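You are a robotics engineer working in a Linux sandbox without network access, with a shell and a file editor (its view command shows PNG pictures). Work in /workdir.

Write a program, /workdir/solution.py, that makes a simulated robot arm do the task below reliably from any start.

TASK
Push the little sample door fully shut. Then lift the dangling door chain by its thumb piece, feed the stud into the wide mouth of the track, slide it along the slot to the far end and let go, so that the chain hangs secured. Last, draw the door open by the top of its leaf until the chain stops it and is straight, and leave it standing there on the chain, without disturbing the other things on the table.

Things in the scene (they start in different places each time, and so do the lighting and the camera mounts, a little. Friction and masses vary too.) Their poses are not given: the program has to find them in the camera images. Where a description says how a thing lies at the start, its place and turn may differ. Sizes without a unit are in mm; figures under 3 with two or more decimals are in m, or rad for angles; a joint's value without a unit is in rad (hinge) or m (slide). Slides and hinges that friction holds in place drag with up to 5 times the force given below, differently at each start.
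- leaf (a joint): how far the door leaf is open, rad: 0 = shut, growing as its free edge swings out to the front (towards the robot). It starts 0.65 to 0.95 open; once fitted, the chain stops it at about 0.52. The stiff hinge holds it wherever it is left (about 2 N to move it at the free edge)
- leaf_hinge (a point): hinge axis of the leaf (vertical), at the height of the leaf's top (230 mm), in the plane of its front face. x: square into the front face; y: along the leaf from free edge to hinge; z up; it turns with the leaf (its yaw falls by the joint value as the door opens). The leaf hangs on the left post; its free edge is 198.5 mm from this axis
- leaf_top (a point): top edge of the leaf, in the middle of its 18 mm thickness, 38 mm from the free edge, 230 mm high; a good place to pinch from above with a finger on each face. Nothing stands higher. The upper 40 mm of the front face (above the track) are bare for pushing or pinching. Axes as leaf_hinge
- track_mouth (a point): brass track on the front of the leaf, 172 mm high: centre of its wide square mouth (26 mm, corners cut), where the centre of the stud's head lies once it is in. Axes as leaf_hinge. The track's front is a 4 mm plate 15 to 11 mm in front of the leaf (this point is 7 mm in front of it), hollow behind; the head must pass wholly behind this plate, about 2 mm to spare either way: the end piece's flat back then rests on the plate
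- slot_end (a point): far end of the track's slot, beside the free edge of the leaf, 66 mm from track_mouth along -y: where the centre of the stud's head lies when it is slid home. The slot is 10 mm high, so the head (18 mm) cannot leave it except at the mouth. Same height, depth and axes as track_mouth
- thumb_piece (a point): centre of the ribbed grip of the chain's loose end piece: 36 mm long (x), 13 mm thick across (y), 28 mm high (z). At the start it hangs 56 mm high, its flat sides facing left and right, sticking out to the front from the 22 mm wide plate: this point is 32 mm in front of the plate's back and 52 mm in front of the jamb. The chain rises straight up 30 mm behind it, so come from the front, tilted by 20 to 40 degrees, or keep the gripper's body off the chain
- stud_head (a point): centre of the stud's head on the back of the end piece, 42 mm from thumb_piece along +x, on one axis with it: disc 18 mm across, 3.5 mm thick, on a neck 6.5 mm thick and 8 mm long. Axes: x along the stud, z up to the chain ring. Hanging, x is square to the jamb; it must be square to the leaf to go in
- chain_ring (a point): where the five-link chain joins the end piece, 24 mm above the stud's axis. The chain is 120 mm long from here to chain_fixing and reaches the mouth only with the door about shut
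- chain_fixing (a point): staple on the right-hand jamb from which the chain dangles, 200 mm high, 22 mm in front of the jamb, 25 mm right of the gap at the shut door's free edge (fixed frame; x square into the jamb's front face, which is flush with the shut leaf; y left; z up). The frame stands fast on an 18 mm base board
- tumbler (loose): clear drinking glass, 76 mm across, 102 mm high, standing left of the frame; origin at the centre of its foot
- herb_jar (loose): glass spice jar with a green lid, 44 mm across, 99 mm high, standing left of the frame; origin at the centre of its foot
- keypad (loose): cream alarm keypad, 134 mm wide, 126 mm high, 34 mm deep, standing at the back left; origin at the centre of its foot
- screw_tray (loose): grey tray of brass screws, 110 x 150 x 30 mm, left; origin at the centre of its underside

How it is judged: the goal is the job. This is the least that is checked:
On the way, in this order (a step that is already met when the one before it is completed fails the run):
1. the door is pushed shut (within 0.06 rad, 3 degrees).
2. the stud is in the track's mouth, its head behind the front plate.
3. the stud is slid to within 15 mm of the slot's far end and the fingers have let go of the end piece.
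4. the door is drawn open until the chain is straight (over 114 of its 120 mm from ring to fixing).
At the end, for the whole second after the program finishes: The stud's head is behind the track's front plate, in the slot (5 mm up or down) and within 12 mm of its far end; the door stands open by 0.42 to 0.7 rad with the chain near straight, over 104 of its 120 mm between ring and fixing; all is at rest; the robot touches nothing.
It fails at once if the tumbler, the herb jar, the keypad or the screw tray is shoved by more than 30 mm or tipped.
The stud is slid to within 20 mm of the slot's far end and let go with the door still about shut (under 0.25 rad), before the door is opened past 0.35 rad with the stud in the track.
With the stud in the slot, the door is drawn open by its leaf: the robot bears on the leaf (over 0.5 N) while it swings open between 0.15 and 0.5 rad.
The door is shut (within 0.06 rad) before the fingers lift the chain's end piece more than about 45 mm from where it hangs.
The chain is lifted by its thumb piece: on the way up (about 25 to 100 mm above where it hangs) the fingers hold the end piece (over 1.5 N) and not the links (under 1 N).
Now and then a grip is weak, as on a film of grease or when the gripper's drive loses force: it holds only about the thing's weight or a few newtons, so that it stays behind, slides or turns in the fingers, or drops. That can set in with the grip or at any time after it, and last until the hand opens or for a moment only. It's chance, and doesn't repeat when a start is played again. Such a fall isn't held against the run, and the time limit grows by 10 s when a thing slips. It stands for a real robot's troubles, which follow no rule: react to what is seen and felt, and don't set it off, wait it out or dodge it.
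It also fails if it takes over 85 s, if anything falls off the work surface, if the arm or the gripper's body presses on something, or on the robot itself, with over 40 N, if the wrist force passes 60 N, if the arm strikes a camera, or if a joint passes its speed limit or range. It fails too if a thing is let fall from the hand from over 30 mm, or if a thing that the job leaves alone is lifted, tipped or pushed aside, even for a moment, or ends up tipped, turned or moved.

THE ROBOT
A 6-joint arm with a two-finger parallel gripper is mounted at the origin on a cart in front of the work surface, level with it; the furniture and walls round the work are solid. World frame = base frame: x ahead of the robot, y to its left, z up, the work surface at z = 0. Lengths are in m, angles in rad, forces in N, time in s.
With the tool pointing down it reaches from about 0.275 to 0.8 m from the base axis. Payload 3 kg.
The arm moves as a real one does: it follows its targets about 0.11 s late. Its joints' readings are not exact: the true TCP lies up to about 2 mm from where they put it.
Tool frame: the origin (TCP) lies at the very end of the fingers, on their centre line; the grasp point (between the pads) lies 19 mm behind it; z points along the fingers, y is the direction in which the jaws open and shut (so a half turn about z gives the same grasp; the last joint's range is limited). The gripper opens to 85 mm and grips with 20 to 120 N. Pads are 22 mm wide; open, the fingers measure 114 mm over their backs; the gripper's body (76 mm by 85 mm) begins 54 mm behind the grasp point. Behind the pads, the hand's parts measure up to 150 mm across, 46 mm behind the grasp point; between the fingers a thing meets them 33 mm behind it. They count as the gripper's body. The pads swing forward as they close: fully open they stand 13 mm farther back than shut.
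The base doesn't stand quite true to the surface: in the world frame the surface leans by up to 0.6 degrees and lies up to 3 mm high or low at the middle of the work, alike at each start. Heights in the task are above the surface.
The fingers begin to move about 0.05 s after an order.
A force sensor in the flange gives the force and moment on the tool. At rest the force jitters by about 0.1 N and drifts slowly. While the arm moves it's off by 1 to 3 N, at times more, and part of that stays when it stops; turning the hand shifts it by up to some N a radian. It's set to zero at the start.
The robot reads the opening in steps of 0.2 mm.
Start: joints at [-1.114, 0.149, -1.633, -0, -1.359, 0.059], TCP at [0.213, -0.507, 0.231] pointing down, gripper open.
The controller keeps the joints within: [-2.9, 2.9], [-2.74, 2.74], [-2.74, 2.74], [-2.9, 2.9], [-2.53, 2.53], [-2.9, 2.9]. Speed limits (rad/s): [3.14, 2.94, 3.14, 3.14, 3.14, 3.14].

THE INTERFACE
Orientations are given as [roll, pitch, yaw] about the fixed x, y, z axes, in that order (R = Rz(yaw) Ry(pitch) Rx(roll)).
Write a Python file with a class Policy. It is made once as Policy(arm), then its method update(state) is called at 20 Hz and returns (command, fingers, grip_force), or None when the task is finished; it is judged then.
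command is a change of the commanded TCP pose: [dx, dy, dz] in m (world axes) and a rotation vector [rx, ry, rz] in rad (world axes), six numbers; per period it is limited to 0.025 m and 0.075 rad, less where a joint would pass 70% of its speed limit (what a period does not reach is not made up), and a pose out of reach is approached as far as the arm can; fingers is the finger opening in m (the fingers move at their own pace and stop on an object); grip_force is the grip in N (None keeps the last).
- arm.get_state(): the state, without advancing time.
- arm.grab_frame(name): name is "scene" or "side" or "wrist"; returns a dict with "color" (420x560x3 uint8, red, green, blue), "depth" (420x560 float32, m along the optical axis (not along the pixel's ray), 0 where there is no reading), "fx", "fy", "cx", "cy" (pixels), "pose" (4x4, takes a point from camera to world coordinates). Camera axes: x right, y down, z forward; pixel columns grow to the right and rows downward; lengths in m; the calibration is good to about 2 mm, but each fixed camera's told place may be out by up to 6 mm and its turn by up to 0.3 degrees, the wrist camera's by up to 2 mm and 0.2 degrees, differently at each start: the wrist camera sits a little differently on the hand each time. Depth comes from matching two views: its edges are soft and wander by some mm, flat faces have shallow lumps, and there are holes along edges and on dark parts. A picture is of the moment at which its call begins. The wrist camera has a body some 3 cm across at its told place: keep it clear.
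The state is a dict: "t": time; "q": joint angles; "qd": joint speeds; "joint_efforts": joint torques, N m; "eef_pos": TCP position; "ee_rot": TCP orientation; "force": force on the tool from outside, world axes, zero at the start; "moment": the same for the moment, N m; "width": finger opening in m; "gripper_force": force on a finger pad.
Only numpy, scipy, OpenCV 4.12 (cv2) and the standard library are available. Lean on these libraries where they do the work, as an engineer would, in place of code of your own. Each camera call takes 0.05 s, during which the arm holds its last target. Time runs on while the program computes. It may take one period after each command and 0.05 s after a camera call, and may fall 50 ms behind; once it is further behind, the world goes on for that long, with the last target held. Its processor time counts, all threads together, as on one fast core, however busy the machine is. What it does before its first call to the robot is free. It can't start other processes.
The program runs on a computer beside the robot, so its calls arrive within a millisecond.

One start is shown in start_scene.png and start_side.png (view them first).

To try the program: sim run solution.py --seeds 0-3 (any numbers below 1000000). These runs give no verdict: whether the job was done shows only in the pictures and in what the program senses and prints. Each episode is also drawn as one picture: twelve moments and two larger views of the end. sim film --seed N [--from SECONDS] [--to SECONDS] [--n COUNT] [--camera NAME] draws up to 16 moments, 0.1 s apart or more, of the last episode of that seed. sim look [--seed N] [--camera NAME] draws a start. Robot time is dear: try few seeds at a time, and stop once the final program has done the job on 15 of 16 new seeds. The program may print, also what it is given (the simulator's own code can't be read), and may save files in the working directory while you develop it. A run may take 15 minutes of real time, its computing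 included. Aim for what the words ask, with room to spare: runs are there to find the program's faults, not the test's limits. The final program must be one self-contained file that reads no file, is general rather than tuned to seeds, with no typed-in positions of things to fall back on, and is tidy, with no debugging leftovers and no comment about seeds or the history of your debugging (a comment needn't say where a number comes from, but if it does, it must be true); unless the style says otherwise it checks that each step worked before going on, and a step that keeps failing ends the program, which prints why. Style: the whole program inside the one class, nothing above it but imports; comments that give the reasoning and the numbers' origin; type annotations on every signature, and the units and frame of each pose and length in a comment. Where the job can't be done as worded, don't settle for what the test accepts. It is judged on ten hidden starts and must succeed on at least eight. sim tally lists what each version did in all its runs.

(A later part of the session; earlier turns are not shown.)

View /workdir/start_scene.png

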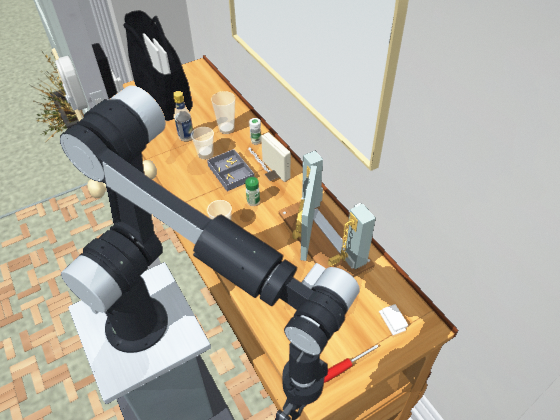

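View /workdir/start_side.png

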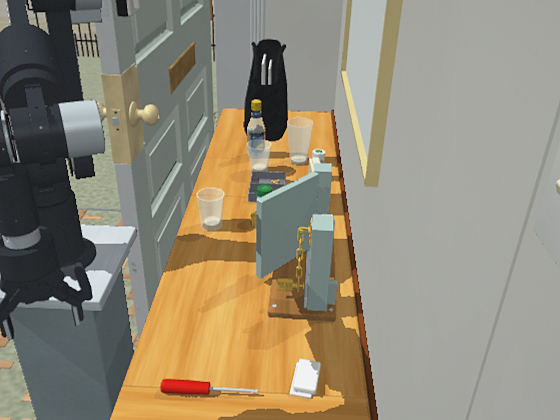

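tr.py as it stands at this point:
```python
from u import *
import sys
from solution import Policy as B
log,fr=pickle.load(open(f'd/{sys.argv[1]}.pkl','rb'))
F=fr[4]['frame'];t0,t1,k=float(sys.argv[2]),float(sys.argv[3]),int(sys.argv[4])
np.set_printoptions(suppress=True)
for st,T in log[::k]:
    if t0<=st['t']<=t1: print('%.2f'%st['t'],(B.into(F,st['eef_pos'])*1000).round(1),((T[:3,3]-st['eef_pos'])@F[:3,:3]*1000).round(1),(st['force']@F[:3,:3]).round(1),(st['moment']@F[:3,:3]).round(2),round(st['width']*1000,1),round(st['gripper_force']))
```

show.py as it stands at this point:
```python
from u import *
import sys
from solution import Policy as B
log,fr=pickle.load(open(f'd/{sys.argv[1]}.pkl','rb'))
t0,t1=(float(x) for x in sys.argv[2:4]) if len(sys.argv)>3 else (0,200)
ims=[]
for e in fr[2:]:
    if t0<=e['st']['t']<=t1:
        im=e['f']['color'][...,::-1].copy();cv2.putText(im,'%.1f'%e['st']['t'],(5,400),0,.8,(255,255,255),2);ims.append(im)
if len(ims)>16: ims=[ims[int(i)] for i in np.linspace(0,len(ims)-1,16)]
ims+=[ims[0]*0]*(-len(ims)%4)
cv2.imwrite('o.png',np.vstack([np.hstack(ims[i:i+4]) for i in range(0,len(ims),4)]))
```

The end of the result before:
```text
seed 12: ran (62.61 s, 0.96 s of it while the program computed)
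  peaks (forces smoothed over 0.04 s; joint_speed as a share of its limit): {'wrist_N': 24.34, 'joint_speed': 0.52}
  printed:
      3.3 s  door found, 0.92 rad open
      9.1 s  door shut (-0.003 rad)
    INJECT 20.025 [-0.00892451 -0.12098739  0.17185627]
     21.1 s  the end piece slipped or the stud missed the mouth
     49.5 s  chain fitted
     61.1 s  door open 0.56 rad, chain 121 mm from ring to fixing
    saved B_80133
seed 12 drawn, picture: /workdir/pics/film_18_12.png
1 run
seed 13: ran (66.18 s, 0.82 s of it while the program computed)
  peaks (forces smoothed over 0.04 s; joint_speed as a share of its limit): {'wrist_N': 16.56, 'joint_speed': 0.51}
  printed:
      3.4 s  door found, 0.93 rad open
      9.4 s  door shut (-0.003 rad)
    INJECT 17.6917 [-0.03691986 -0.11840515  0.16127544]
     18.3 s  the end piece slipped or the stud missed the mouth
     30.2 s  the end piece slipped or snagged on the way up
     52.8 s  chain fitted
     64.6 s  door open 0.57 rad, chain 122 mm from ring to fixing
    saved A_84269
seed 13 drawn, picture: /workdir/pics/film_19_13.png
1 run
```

```bash
cd /workdir; python3 tr.py A_84269 25.5 33 3; python3 show.py A_84269 22 40; python3 - <<'E'
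import pickle,numpy as np,glob
for n in glob.glob('d/[A-De]_*.pkl'):
    log,fr=pickle.load(open(n,'rb'));q=np.array([s['q'] for s,_ in log]);f=np.array([np.linalg.norm(s['force']) for s,_ in log])
    print(n,q.min(0).round(2),q.max(0).round(2),f.max().round(1),round(log[f.argmax()][0]['t'],1))
E
```

View /workdir/o.png

```text
25.59 [ -44.5 -224.6   40. ] [-0.7 -0.2 -0.3] [ 0.4 -2.1 -0.5] [-0.03  0.35  0.04] 67.5 0
25.74 [ -44.5 -224.6   40. ] [-0.7 -0.2 -0.3] [ 0.5 -1.7 -0.5] [-0.03  0.35  0.04] 45.2 0
25.89 [ -44.5 -224.4   40. ] [-0.7 -0.3 -0.3] [ 0.5 -1.2 -0.3] [-0.03  0.35  0.03] 27.2 0
26.04 [ -44.4 -224.4   40. ] [-0.7 -0.3 -0.3] [ 0.3 -1.3 -0.3] [-0.01  0.35  0.02] 25.5 0
26.19 [ -44.5 -224.4   40. ] [-0.7 -0.3 -0.3] [ 0.4 -1.  -0.4] [-0.02  0.35  0.02] 23.8 0
26.34 [ -44.5 -224.4   40. ] [-0.7 -0.3 -0.3] [ 0.3 -1.  -0. ] [-0.01  0.35  0.02] 22.3 0
26.49 [ -44.4 -224.4   40. ] [-0.7 -0.3 -0.3] [ 0.7 -0.9 -0.3] [-0.02  0.36  0.02] 20.6 0
26.64 [ -44.1 -224.5   41. ] [-1.1 -0.2 -1.2] [-0.5 -1.7 -0.4] [-0.02  0.36  0.05] 19.2 0
26.79 [ -44.  -224.5   41.1] [-1.1 -0.2 -1.4] [-0.6 -1.7 -0.5] [-0.02  0.36  0.03] 17.7 0
26.94 [ -44.  -224.5   41.1] [-1.1 -0.2 -1.4] [-0.6 -1.6 -0.9] [-0.03  0.36  0.03] 16.0 0
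27.09 [ -44.  -224.5   41.2] [-1.2 -0.2 -1.4] [-0.6 -1.6  0.3] [-0.02  0.26  0.03] 11.0 62
27.24 [ -44.  -224.5   41.2] [-1.1 -0.2 -1.4] [-0.5 -1.4  0.3] [-0.02  0.26  0.04] 11.0 62
27.44 [ -44.3 -224.5   41.1] [-7.5  0.7  0.4] [ 0.2 -2.1  1.7] [-0.01  0.14  0.05] 11.0 62
27.59 [ -51.8 -225.2   41.8] [-14.5   4.4   3.2] [ 0.4 -2.1 -0.9] [-0.04  0.31  0.04] 11.0 62
27.74 [ -66.2 -224.3   45. ] [-13.2   9.3   4.5] [ 1.2 -2.2 -2.1] [-0.06  0.37  0.03] 11.0 62
27.89 [ -79.4 -217.5   49.9] [-5.5  6.   2.1] [ 0.9 -1.5 -2.2] [-0.02  0.43  0.05] 11.0 62
28.04 [ -84.1 -212.7   53.5] [-0.8  1.1 -1.5] [-0.  -1.2 -1.4] [-0.01  0.43  0.05] 11.0 62
28.24 [ -84.1 -211.6   53.7] [-0.7  5.3 -0.2] [-0.1 -2.5 -1.1] [-0.05  0.43  0.03] 11.0 62
28.39 [ -84.9 -206.6   53.3] [ 0.  13.2  3.9] [-0.5 -2.9 -2.5] [-0.06  0.43  0.05] 11.0 62
28.54 [ -85.1 -194.3   56.6] [ 0.3 16.8  6.4] [ 0.5 -1.7 -1.1] [-0.04  0.41  0.02] 11.0 62
28.69 [ -85.2 -178.6   62.4] [ 0.3 15.4  8.4] [ 0.4 -2.4 -1.4] [-0.06  0.34  0.02] 11.5 25
28.84 [ -84.9 -164.2   70.2] [ 0.1 10.3  7.1] [ 0.5 -2.4 -1.3] [-0.07  0.32  0.03] 11.7 21
28.99 [ -84.7 -154.8   77. ] [-0.2  2.9  1.8] [ 0.6 -2.3 -1. ] [-0.09  0.31  0.02] 11.7 21
29.14 [ -84.6 -152.1   79.2] [-0.2  0.6  0.1] [ 0.6 -2.7 -1. ] [-0.11  0.32 -0.01] 11.7 21
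29.34 [ -86.4 -151.8   78.7] [2.3 5.9 7.3] [ 1.3 -3.6 -1. ] [-0.2   0.2  -0.11] 11.7 21
29.49 [ -85.3 -146.8   84.7] [ 2.  10.6 13.4] [ 0.7 -2.9 -0.8] [-0.15  0.36 -0.07] 11.7 21
29.64 [ -86.6 -137.6   95.1] [ 3.3 11.1 17.8] [-1.2 -2.6 -3.6] [-0.1   0.6  -0.02] 11.0 65
29.79 [ -84.7 -127.5  111. ] [ 1.4  7.4 16. ] [-0.7 -2.  -1.6] [-0.09  0.46 -0.03] 11.0 65
29.94 [ -87.3 -121.1  121.8] [ 4.   4.  13.4] [-0.8 -2.4 -1.9] [-0.11  0.51 -0.06] 11.0 65
30.09 [ -84.8 -117.7  133.3] [1.5 0.8 2.6] [ 0.4 -1.8 -2.4] [-0.09  0.44 -0.06] 11.0 65
30.39 [ -83.7 -117.2  135.9] [-0.2  0.  -0.4] [ 0.4 -2.1 -2.2] [-0.1   0.48 -0.04] 11.0 65
30.54 [ -83.7 -117.2  135.9] [-0.2  0.  -0.4] [ 0.1 -2.2 -2.5] [-0.09  0.49 -0.04] 11.0 65
30.69 [ -83.7 -117.2  135.9] [-0.7  0.2  0.5] [ 0.1 -2.3 -2.6] [-0.1   0.49 -0.05] 11.0 65
30.84 [ -83.7 -117.3  137.7] [-2.2  0.  -0.3] [ 0.6 -1.9 -3.3] [-0.08  0.48 -0.06] 11.0 65
30.99 [ -83.9 -117.6  140.6] [ -2.1  -2.7 -11.4] [-0.3 -2.3 -2.9] [-0.11  0.56 -0.04] 11.0 65
31.14 [ -82.5 -117.1  137.1] [ -3.4  -8.  -18.7] [ 0.8 -2.1 -1.2] [-0.06  0.46 -0.03] 11.0 65
31.29 [ -84.7 -122.8  121.7] [ -1.2  -9.6 -15.6] [ 1.  -2.1 -2.7] [-0.11  0.49 -0.04] 11.0 65
31.44 [ -85.4 -131.4  107.6] [ -0.5 -11.1 -13.9] [-0.3 -2.4 -2.1] [-0.09  0.5  -0.02] 11.0 65
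31.59 [ -86.7 -141.5   93.8] [  0.8 -13.6 -11.7] [ 0.2 -1.8 -1.8] [-0.08  0.43 -0.04] 11.0 65
31.74 [ -89.9 -154.2   79.1] [  3.9 -15.7  -6.6] [ 2.6 -4.4  2.7] [-0.49 -0.43 -0.55] 11.0 66
31.89 [ -89.6 -168.8   69.8] [  3.7 -17.1  -4.4] [ 1.1 -3.   2.3] [-0.27 -0.16 -0.28] 11.0 65
32.04 [ -88.7 -185.5   63.1] [  2.8 -16.6  -2.7] [ 1.3 -2.  -1.2] [-0.09  0.36 -0.01] 11.0 65
32.19 [ -88.8 -201.7   58. ] [  7.6 -12.5  -2.3] [ 1.1 -2.2  0.7] [-0.1   0.03 -0.05] 11.0 65
32.34 [ -83.4 -214.4   54.4] [13.6 -5.4 -3. ] [ 0.9 -0.9  1. ] [-0.05 -0.13 -0.04] 11.0 65
32.49 [ -71.9 -220.8   50.8] [12.4 -1.4 -1.7] [ 2.2 -1.6  5.2] [-0.05 -0.76  0.01] 11.0 66
32.64 [ -61.6 -223.1   48.7] [-2.9  0.6  0.5] [ 2.6 -2.1  9. ] [-0.05 -1.33  0.02] 11.0 66
32.79 [ -62.  -223.3   48.4] [-2.5  0.7  0.8] [ 1.7 -1.9 11.9] [-0.04 -1.77  0.06] 11.0 66
32.94 [ -63.2 -223.2   47.8] [-1.2  0.7  1.4] [ 1.2 -2.6  1.3] [-0.07  0.29  0.01] 16.9 0
d/e_60095.pkl [-1.11 -0.44 -2.3  -0.21 -1.48 -1.04] [-0.08  0.32 -1.38  0.67 -0.43  2.01] 23.8 7.1
d/e_56829.pkl [-1.11 -0.39 -2.21 -0.07 -1.48 -1.3 ] [-0.24  0.4  -1.28  0.73 -0.59  1.76] 22.0 7.2
d/e_85732.pkl [-1.11 -0.61 -2.48 -0.29 -1.48 -0.65] [ 0.26  0.21 -1.52  0.46 -0.29  2.24] 31.6 7.4
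d/A_85720.pkl [-1.11 -0.57 -2.42 -0.18 -1.48 -1.18] [ 0.15  0.2  -1.53  0.73 -0.42  2.01] 16.5 7.3
d/B_80133.pkl [-1.11 -0.39 -2.28 -0.35 -1.48 -0.65] [ 0.25  0.39 -1.29  0.45 -0.3   2.18] 27.2 39.0
d/C_71770.pkl [-1.11 -0.44 -2.28 -0.22 -1.48 -1.14] [-0.04  0.34 -1.36  0.71 -0.47  1.95] 12.3 7.4
d/A_58942.pkl [-1.11 -0.33 -2.2  -0.25 -1.49 -1.01] [-0.01  0.43 -1.25  0.64 -0.44  2.  ] 17.9 7.5
d/A_84269.pkl [-1.11 -0.43 -2.4  -0.36 -1.48 -0.87] [ 0.33  0.38 -1.3   0.7  -0.19  2.23] 17.4 8.2
d/B_75962.pkl [-1.11 -0.6  -2.39 -0.04 -1.48 -1.35] [-0.14  0.18 -1.54  0.77 -0.53  1.81] 13.1 6.4
d/e_63845.pkl [-1.11 -0.4  -2.25 -0.28 -1.48 -1.  ] [ 0.01  0.39 -1.3   0.64 -0.42  2.04] 17.5 7.5
d/D_62444.pkl [-1.11 -0.52 -2.31 -0.19 -1.48 -1.27] [-0.23  0.31 -1.4   0.75 -0.51  1.86] 16.4 7.2
```

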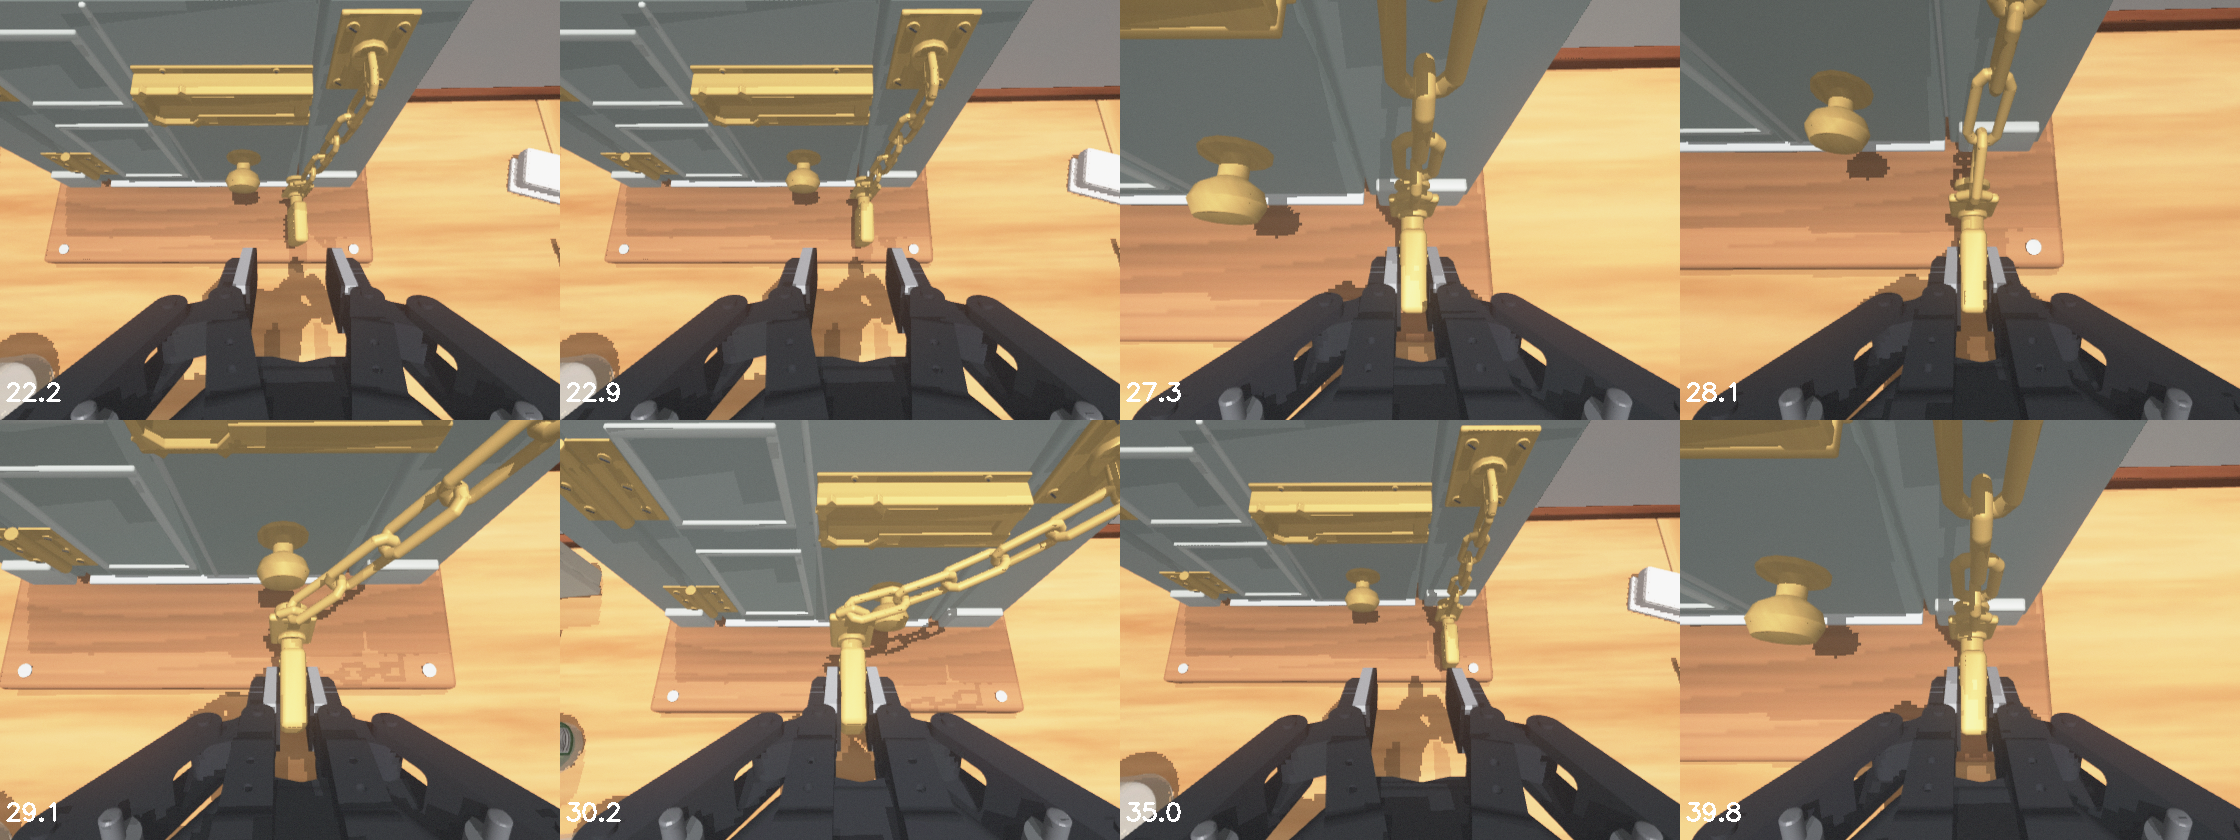

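```bash
cd /workdir; python3 tr.py B_80133 35 46 3; python3 show.py B_80133 28 48
```

View /workdir/o.png

```text
35.08 [ -63.1 -118.3  152.3] [ 4.4 -2.3  3.2] [-0.2 -0.7 -1.5] [-0.06  0.43 -0.02] 11.2 62
35.23 [ -58.6 -120.1  156.2] [ 0.3 -0.5 -0.2] [ 0.1 -1.  -0.5] [-0.01  0.44 -0.03] 11.2 62
35.38 [ -58.2 -120.7  156.4] [-0.1  0.1 -0.5] [-0.  -1.  -1.3] [-0.03  0.45 -0.02] 11.2 62
35.70 [ -58.3 -120.8  156.4] [-0.   0.3 -0.4] [-0.  -0.7 -1. ] [-0.02  0.45 -0.03] 11.2 62
35.85 [ -58.6 -120.8  156.3] [ 0.2  0.3 -0.3] [ 0.3 -1.1 -1.4] [-0.03  0.47 -0.04] 11.2 62
36.00 [ -58.2 -120.7  156.8] [-0.3  0.4 -1.2] [-0.4 -0.9 -1. ] [-0.01  0.43 -0.01] 11.2 62
36.15 [ -58.3 -120.7  156.3] [-0.3  0.5 -1. ] [-0.2 -0.5 -1. ] [-0.03  0.45 -0.03] 11.2 62
36.30 [ -58.3 -120.7  156.2] [-0.4  0.7 -1.2] [-0.1 -0.5 -1. ] [-0.03  0.44 -0.03] 11.2 62
36.45 [ -58.3 -120.7  156.2] [-0.4  0.7 -1.2] [-0.2 -0.4 -0.8] [-0.03  0.46 -0.02] 11.2 62
36.60 [ -58.3 -120.7  156.1] [ 1.9  0.8 -1.1] [ 0.2 -0.5 -0.8] [-0.03  0.44 -0.03] 11.2 62
36.75 [ -58.4 -120.7  153.6] [4.2 0.9 2.1] [ 0.6 -0.9 -1.6] [-0.03  0.5  -0.04] 11.2 62
36.90 [ -55.2 -120.6  155.1] [3.2 1.  1.3] [-0.1 -0.8 -1.4] [-0.04  0.43 -0.02] 11.2 62
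37.05 [ -52.2 -120.6  156.5] [ 2.5  1.  -0.3] [-0.4 -1.  -0.2] [ 0.02  0.45 -0.01] 11.2 62
37.20 [ -50.1 -120.5  156.4] [ 2.7  1.  -0.4] [ 0.2 -1.3 -0.8] [ 0.01  0.47 -0.03] 11.2 62
37.35 [ -47.8 -120.4  156.2] [ 2.6  1.  -0.3] [ 0.2 -1.7 -0.7] [ 0.01  0.46 -0.02] 11.2 62
37.50 [ -45.3 -120.4  156.3] [ 1.9  0.9 -0.5] [ 0.1 -0.7 -1. ] [-0.01  0.46 -0.02] 11.2 62
37.65 [ -43.5 -120.3  156.1] [ 0.8  0.9 -0.5] [-0.1 -1.2 -0.6] [ 0.01  0.46 -0.02] 11.2 62
37.80 [ -42.8 -120.4  156. ] [ 0.8  1.  -0.4] [-0.5 -1.4 -0.7] [ 0.03  0.46 -0.01] 11.2 62
37.95 [ -41.9 -120.4  156.2] [ 0.7  1.1 -0.6] [-0.3 -1.1 -1. ] [ 0.01  0.48 -0.01] 11.2 62
38.10 [ -41.6 -119.6  155.6] [-0.5 -0.1  0.3] [-5.7 -0.7 -0.2] [-0.05  1.06 -0.03] 11.2 63
38.25 [ -41.6 -119.6  155.6] [-0.5 -0.1  0.3] [-5.7 -0.8 -0.3] [-0.02  1.09 -0.01] 11.2 63
38.45 [ -41.6 -119.6  155.6] [ 0.  0. -0.] [-5.9 -0.6 -0.5] [-0.02  1.09 -0.02] 11.2 63
38.60 [ -41.6 -119.6  155.6] [ 0. -0. -0.] [-5.9 -0.8 -0.5] [-0.02  1.09 -0.01] 11.2 63
38.75 [ -41.6 -119.6  155.6] [ 0.7 -0.1  0.2] [-5.6 -0.9 -0.2] [-0.02  1.08 -0.01] 11.2 63
38.90 [ -41.5 -119.6  155.5] [ 2.5 -0.3  0.8] [-16.2  -1.2   1.8] [ 0.    2.23 -0.  ] 11.2 64
39.05 [ -41.5 -119.6  154.5] [0.1 0.  0.7] [-22.5  -1.2   3.5] [-0.01  2.96 -0.06] 11.2 65
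39.20 [ -41.5 -119.6  154.5] [-0.1 -0.   0.7] [-22.   -1.2   3.7] [-0.    2.96 -0.05] 11.2 65
39.35 [ -41.5 -119.6  154.5] [-2.6 -0.1  1.1] [-22.1  -1.3   3.7] [-0.01  2.97 -0.05] 11.2 65
39.50 [ -41.7 -119.6  154.7] [0. 0. 0.] [-8.4 -0.8 -2.1] [-0.02  1.85 -0.07] 11.2 63
39.65 [ -41.7 -119.6  155.6] [ 0.  -0.  -0.9] [-1.1 -0.9 -1. ] [-0.01  0.65 -0.05] 11.2 63
39.80 [ -41.7 -119.6  155.6] [-3.4 -0.2 -0.6] [-1.  -0.9 -0.7] [-0.01  0.64 -0.04] 11.2 63
39.95 [ -42.7 -119.7  156. ] [-11.   -0.6  -0. ] [ 1.1 -1.1 -0.3] [ 0.    0.43 -0.02] 11.2 63
40.10 [ -51.8 -119.1  156.1] [-2.8 -1.1 -0.1] [-1.5 -1.1 -0.6] [ 0.02  0.48 -0.  ] 11.2 63
40.25 [ -53.8 -118.5  157.5] [-0.9 -1.7 -1.5] [ 0.  -0.6 -0.4] [-0.01  0.45 -0.03] 11.2 63
40.58 [ -54.1 -119.6  157.3] [-1.5 -0.6 -1.3] [-0.2 -1.1  0. ] [ 0.01  0.46 -0.  ] 11.2 62
40.73 [ -55.4 -120.1  155.9] [-2.3 -0.2  0.1] [ 0.2 -0.6 -0.6] [-0.01  0.49 -0.04] 11.2 62
40.88 [ -56.5 -120.1  156.7] [-2.3 -0.2 -1. ] [ 0.   0.6 -1.4] [-0.09  0.45 -0.05] 11.2 62
41.03 [ -57.7 -120.2  156.7] [-1.7 -0.3 -1.7] [ 0.4 -0.4 -0.8] [-0.03  0.47 -0.03] 11.2 62
41.18 [ -58.9 -120.5  155.7] [ 0.1  0.  -0.7] [ 0.2 -0.5 -0.9] [-0.03  0.49 -0.04] 11.2 62
41.33 [ -58.9 -120.7  155.8] [ 0.   0.2 -0.8] [ 0.8 -0.5 -0. ] [-0.    0.51 -0.06] 11.2 62
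41.48 [ -59.  -120.8  155.7] [ 2.4  0.6 -0.8] [ 0.6 -0.8 -0.3] [-0.01  0.47 -0.04] 11.2 62
41.63 [ -59.1 -120.9  155.1] [4.8 1.  0. ] [-0.3 -0.2 -0.3] [-0.01  0.48 -0.04] 11.2 62
41.78 [ -55.9 -121.   155.3] [3.8 1.4 0.1] [-0.6 -0.7 -0.8] [-0.01  0.42  0.  ] 11.2 62
41.93 [ -52.8 -121.   155.7] [ 3.   1.8 -0.1] [ 0.3 -0.9 -1. ] [-0.02  0.47 -0.03] 11.2 62
42.08 [ -50.4 -121.1  155.7] [ 2.8  2.3 -0.1] [-1.4 -0.8 -1.3] [-0.02  0.4   0.02] 11.2 62
42.23 [ -48.2 -121.2  155.8] [ 2.8  2.8 -0.1] [-1.2 -0.7 -1. ] [-0.02  0.42 -0.  ] 11.2 62
42.38 [ -46.  -120.1  155.8] [ 2.9  1.9 -0.1] [-0.3 -0.8  0.1] [ 0.02  0.46 -0.02] 11.2 62
42.53 [ -43.8 -119.   155.8] [1.9 0.4 0. ] [-1.2 -1.3 -0.7] [0.02 0.43 0.  ] 11.2 62
42.68 [ -42.5 -118.9  155.8] [ 1.4 -0.2  0.1] [-0.5 -1.3 -0.8] [ 0.02  0.49 -0.01] 11.2 62
42.83 [ -41.4 -118.9  156.1] [-0.5 -0.   0. ] [-8.  -1.4  0.5] [-0.06  1.26 -0.07] 11.2 63
42.98 [ -41.4 -118.9  155.8] [-0.5 -0.   0.3] [-7.6 -1.5 -0.5] [-0.02  1.28 -0.06] 11.2 63
43.13 [ -41.4 -118.9  155.8] [-0.8 -0.5  0.3] [-7.2 -1.4 -0.8] [-0.04  1.27 -0.07] 11.2 63
43.33 [ -41.4 -118.9  155.8] [-1.7 -2.   0.3] [-7.5 -2.2 -0.7] [-0.09  1.27 -0.14] 11.2 63
43.48 [ -41.4 -118.9  155.8] [-2.6 -3.5  0.3] [-7.5 -3.  -1.3] [-0.25  1.43 -0.29] 11.2 63
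43.63 [ -41.5 -118.6  155.7] [-3.3 -5.3  0.5] [-5.8 -0.9  0.6] [ 0.02  1.09 -0.05] 11.2 63
43.78 [ -41.5 -120.2  156.5] [-3.5 -5.2 -0.4] [-2.9  0.3 -1.5] [ 0.06  0.97 -0.01] 11.2 63
43.93 [ -42.3 -123.7  157.9] [-2.5 -3.2 -2.5] [-0.3 -0.8 -1.7] [-0.05  0.44 -0.02] 11.2 62
44.08 [ -43.6 -126.6  156.9] [-0.4 -1.8 -2.1] [ 0.6 -0.6 -1.4] [-0.02  0.52 -0.05] 11.2 62
44.23 [ -43.8 -128.6  156.7] [ 0.9 -1.3 -2.2] [-0.1 -0.2 -1.7] [-0.07  0.46 -0.04] 11.2 62
44.38 [ -44.1 -130.2  156.3] [ 2.3 -1.2 -2. ] [ 0.  -1.4 -0.7] [0.03 0.45 0.  ] 11.2 62
44.53 [ -44.1 -131.4  153.8] [ 3.6 -1.4  1.4] [-1.4  2.6  5.4] [ 0.46 -0.08  0.36] 11.2 63
44.68 [ -41.5 -133.1  154.9] [ 1.3 -1.2  1. ] [-1.7 -0.  -0.8] [0.02 0.72 0.02] 11.2 63
44.83 [ -41.4 -134.5  154.5] [ 0.1 -1.4  2.1] [-7.8  1.1  0.3] [0.22 1.43 0.13] 11.2 63
44.98 [ -41.5 -136.1  154.5] [-0.2 -1.2  2.8] [-0.8  0.2 -0. ] [0.05 0.37 0.04] 11.2 63
45.13 [ -41.7 -138.1  155. ] [ 0.1 -3.8  2.8] [ 0.2  0.1 -1. ] [-0.02  0.5  -0.01] 11.2 63
45.28 [ -41.6 -142.1  156.1] [ 0.2 -4.3  1.9] [-0.9 -0.2 -0.9] [-0.01  0.47  0.01] 11.2 63
45.43 [ -41.5 -146.7  157. ] [ 0.2 -4.2  0.6] [-0.9 -0.6 -0.3] [0.04 0.59 0.  ] 11.2 63
45.58 [ -41.4 -151.1  157.7] [ 0.1 -4.2 -0.9] [-2.5 -0.  -1.3] [0.06 0.78 0.05] 11.2 63
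45.73 [ -41.4 -155.6  158.3] [-0.1 -4.3 -2.6] [-3.3 -0.3 -2.4] [0.15 1.01 0.12] 11.2 63
45.88 [ -41.5 -159.9  158.6] [ 0.1 -4.5 -4.4] [ 0.2  1.7 -6.4] [0.23 1.23 0.21] 11.2 62
```

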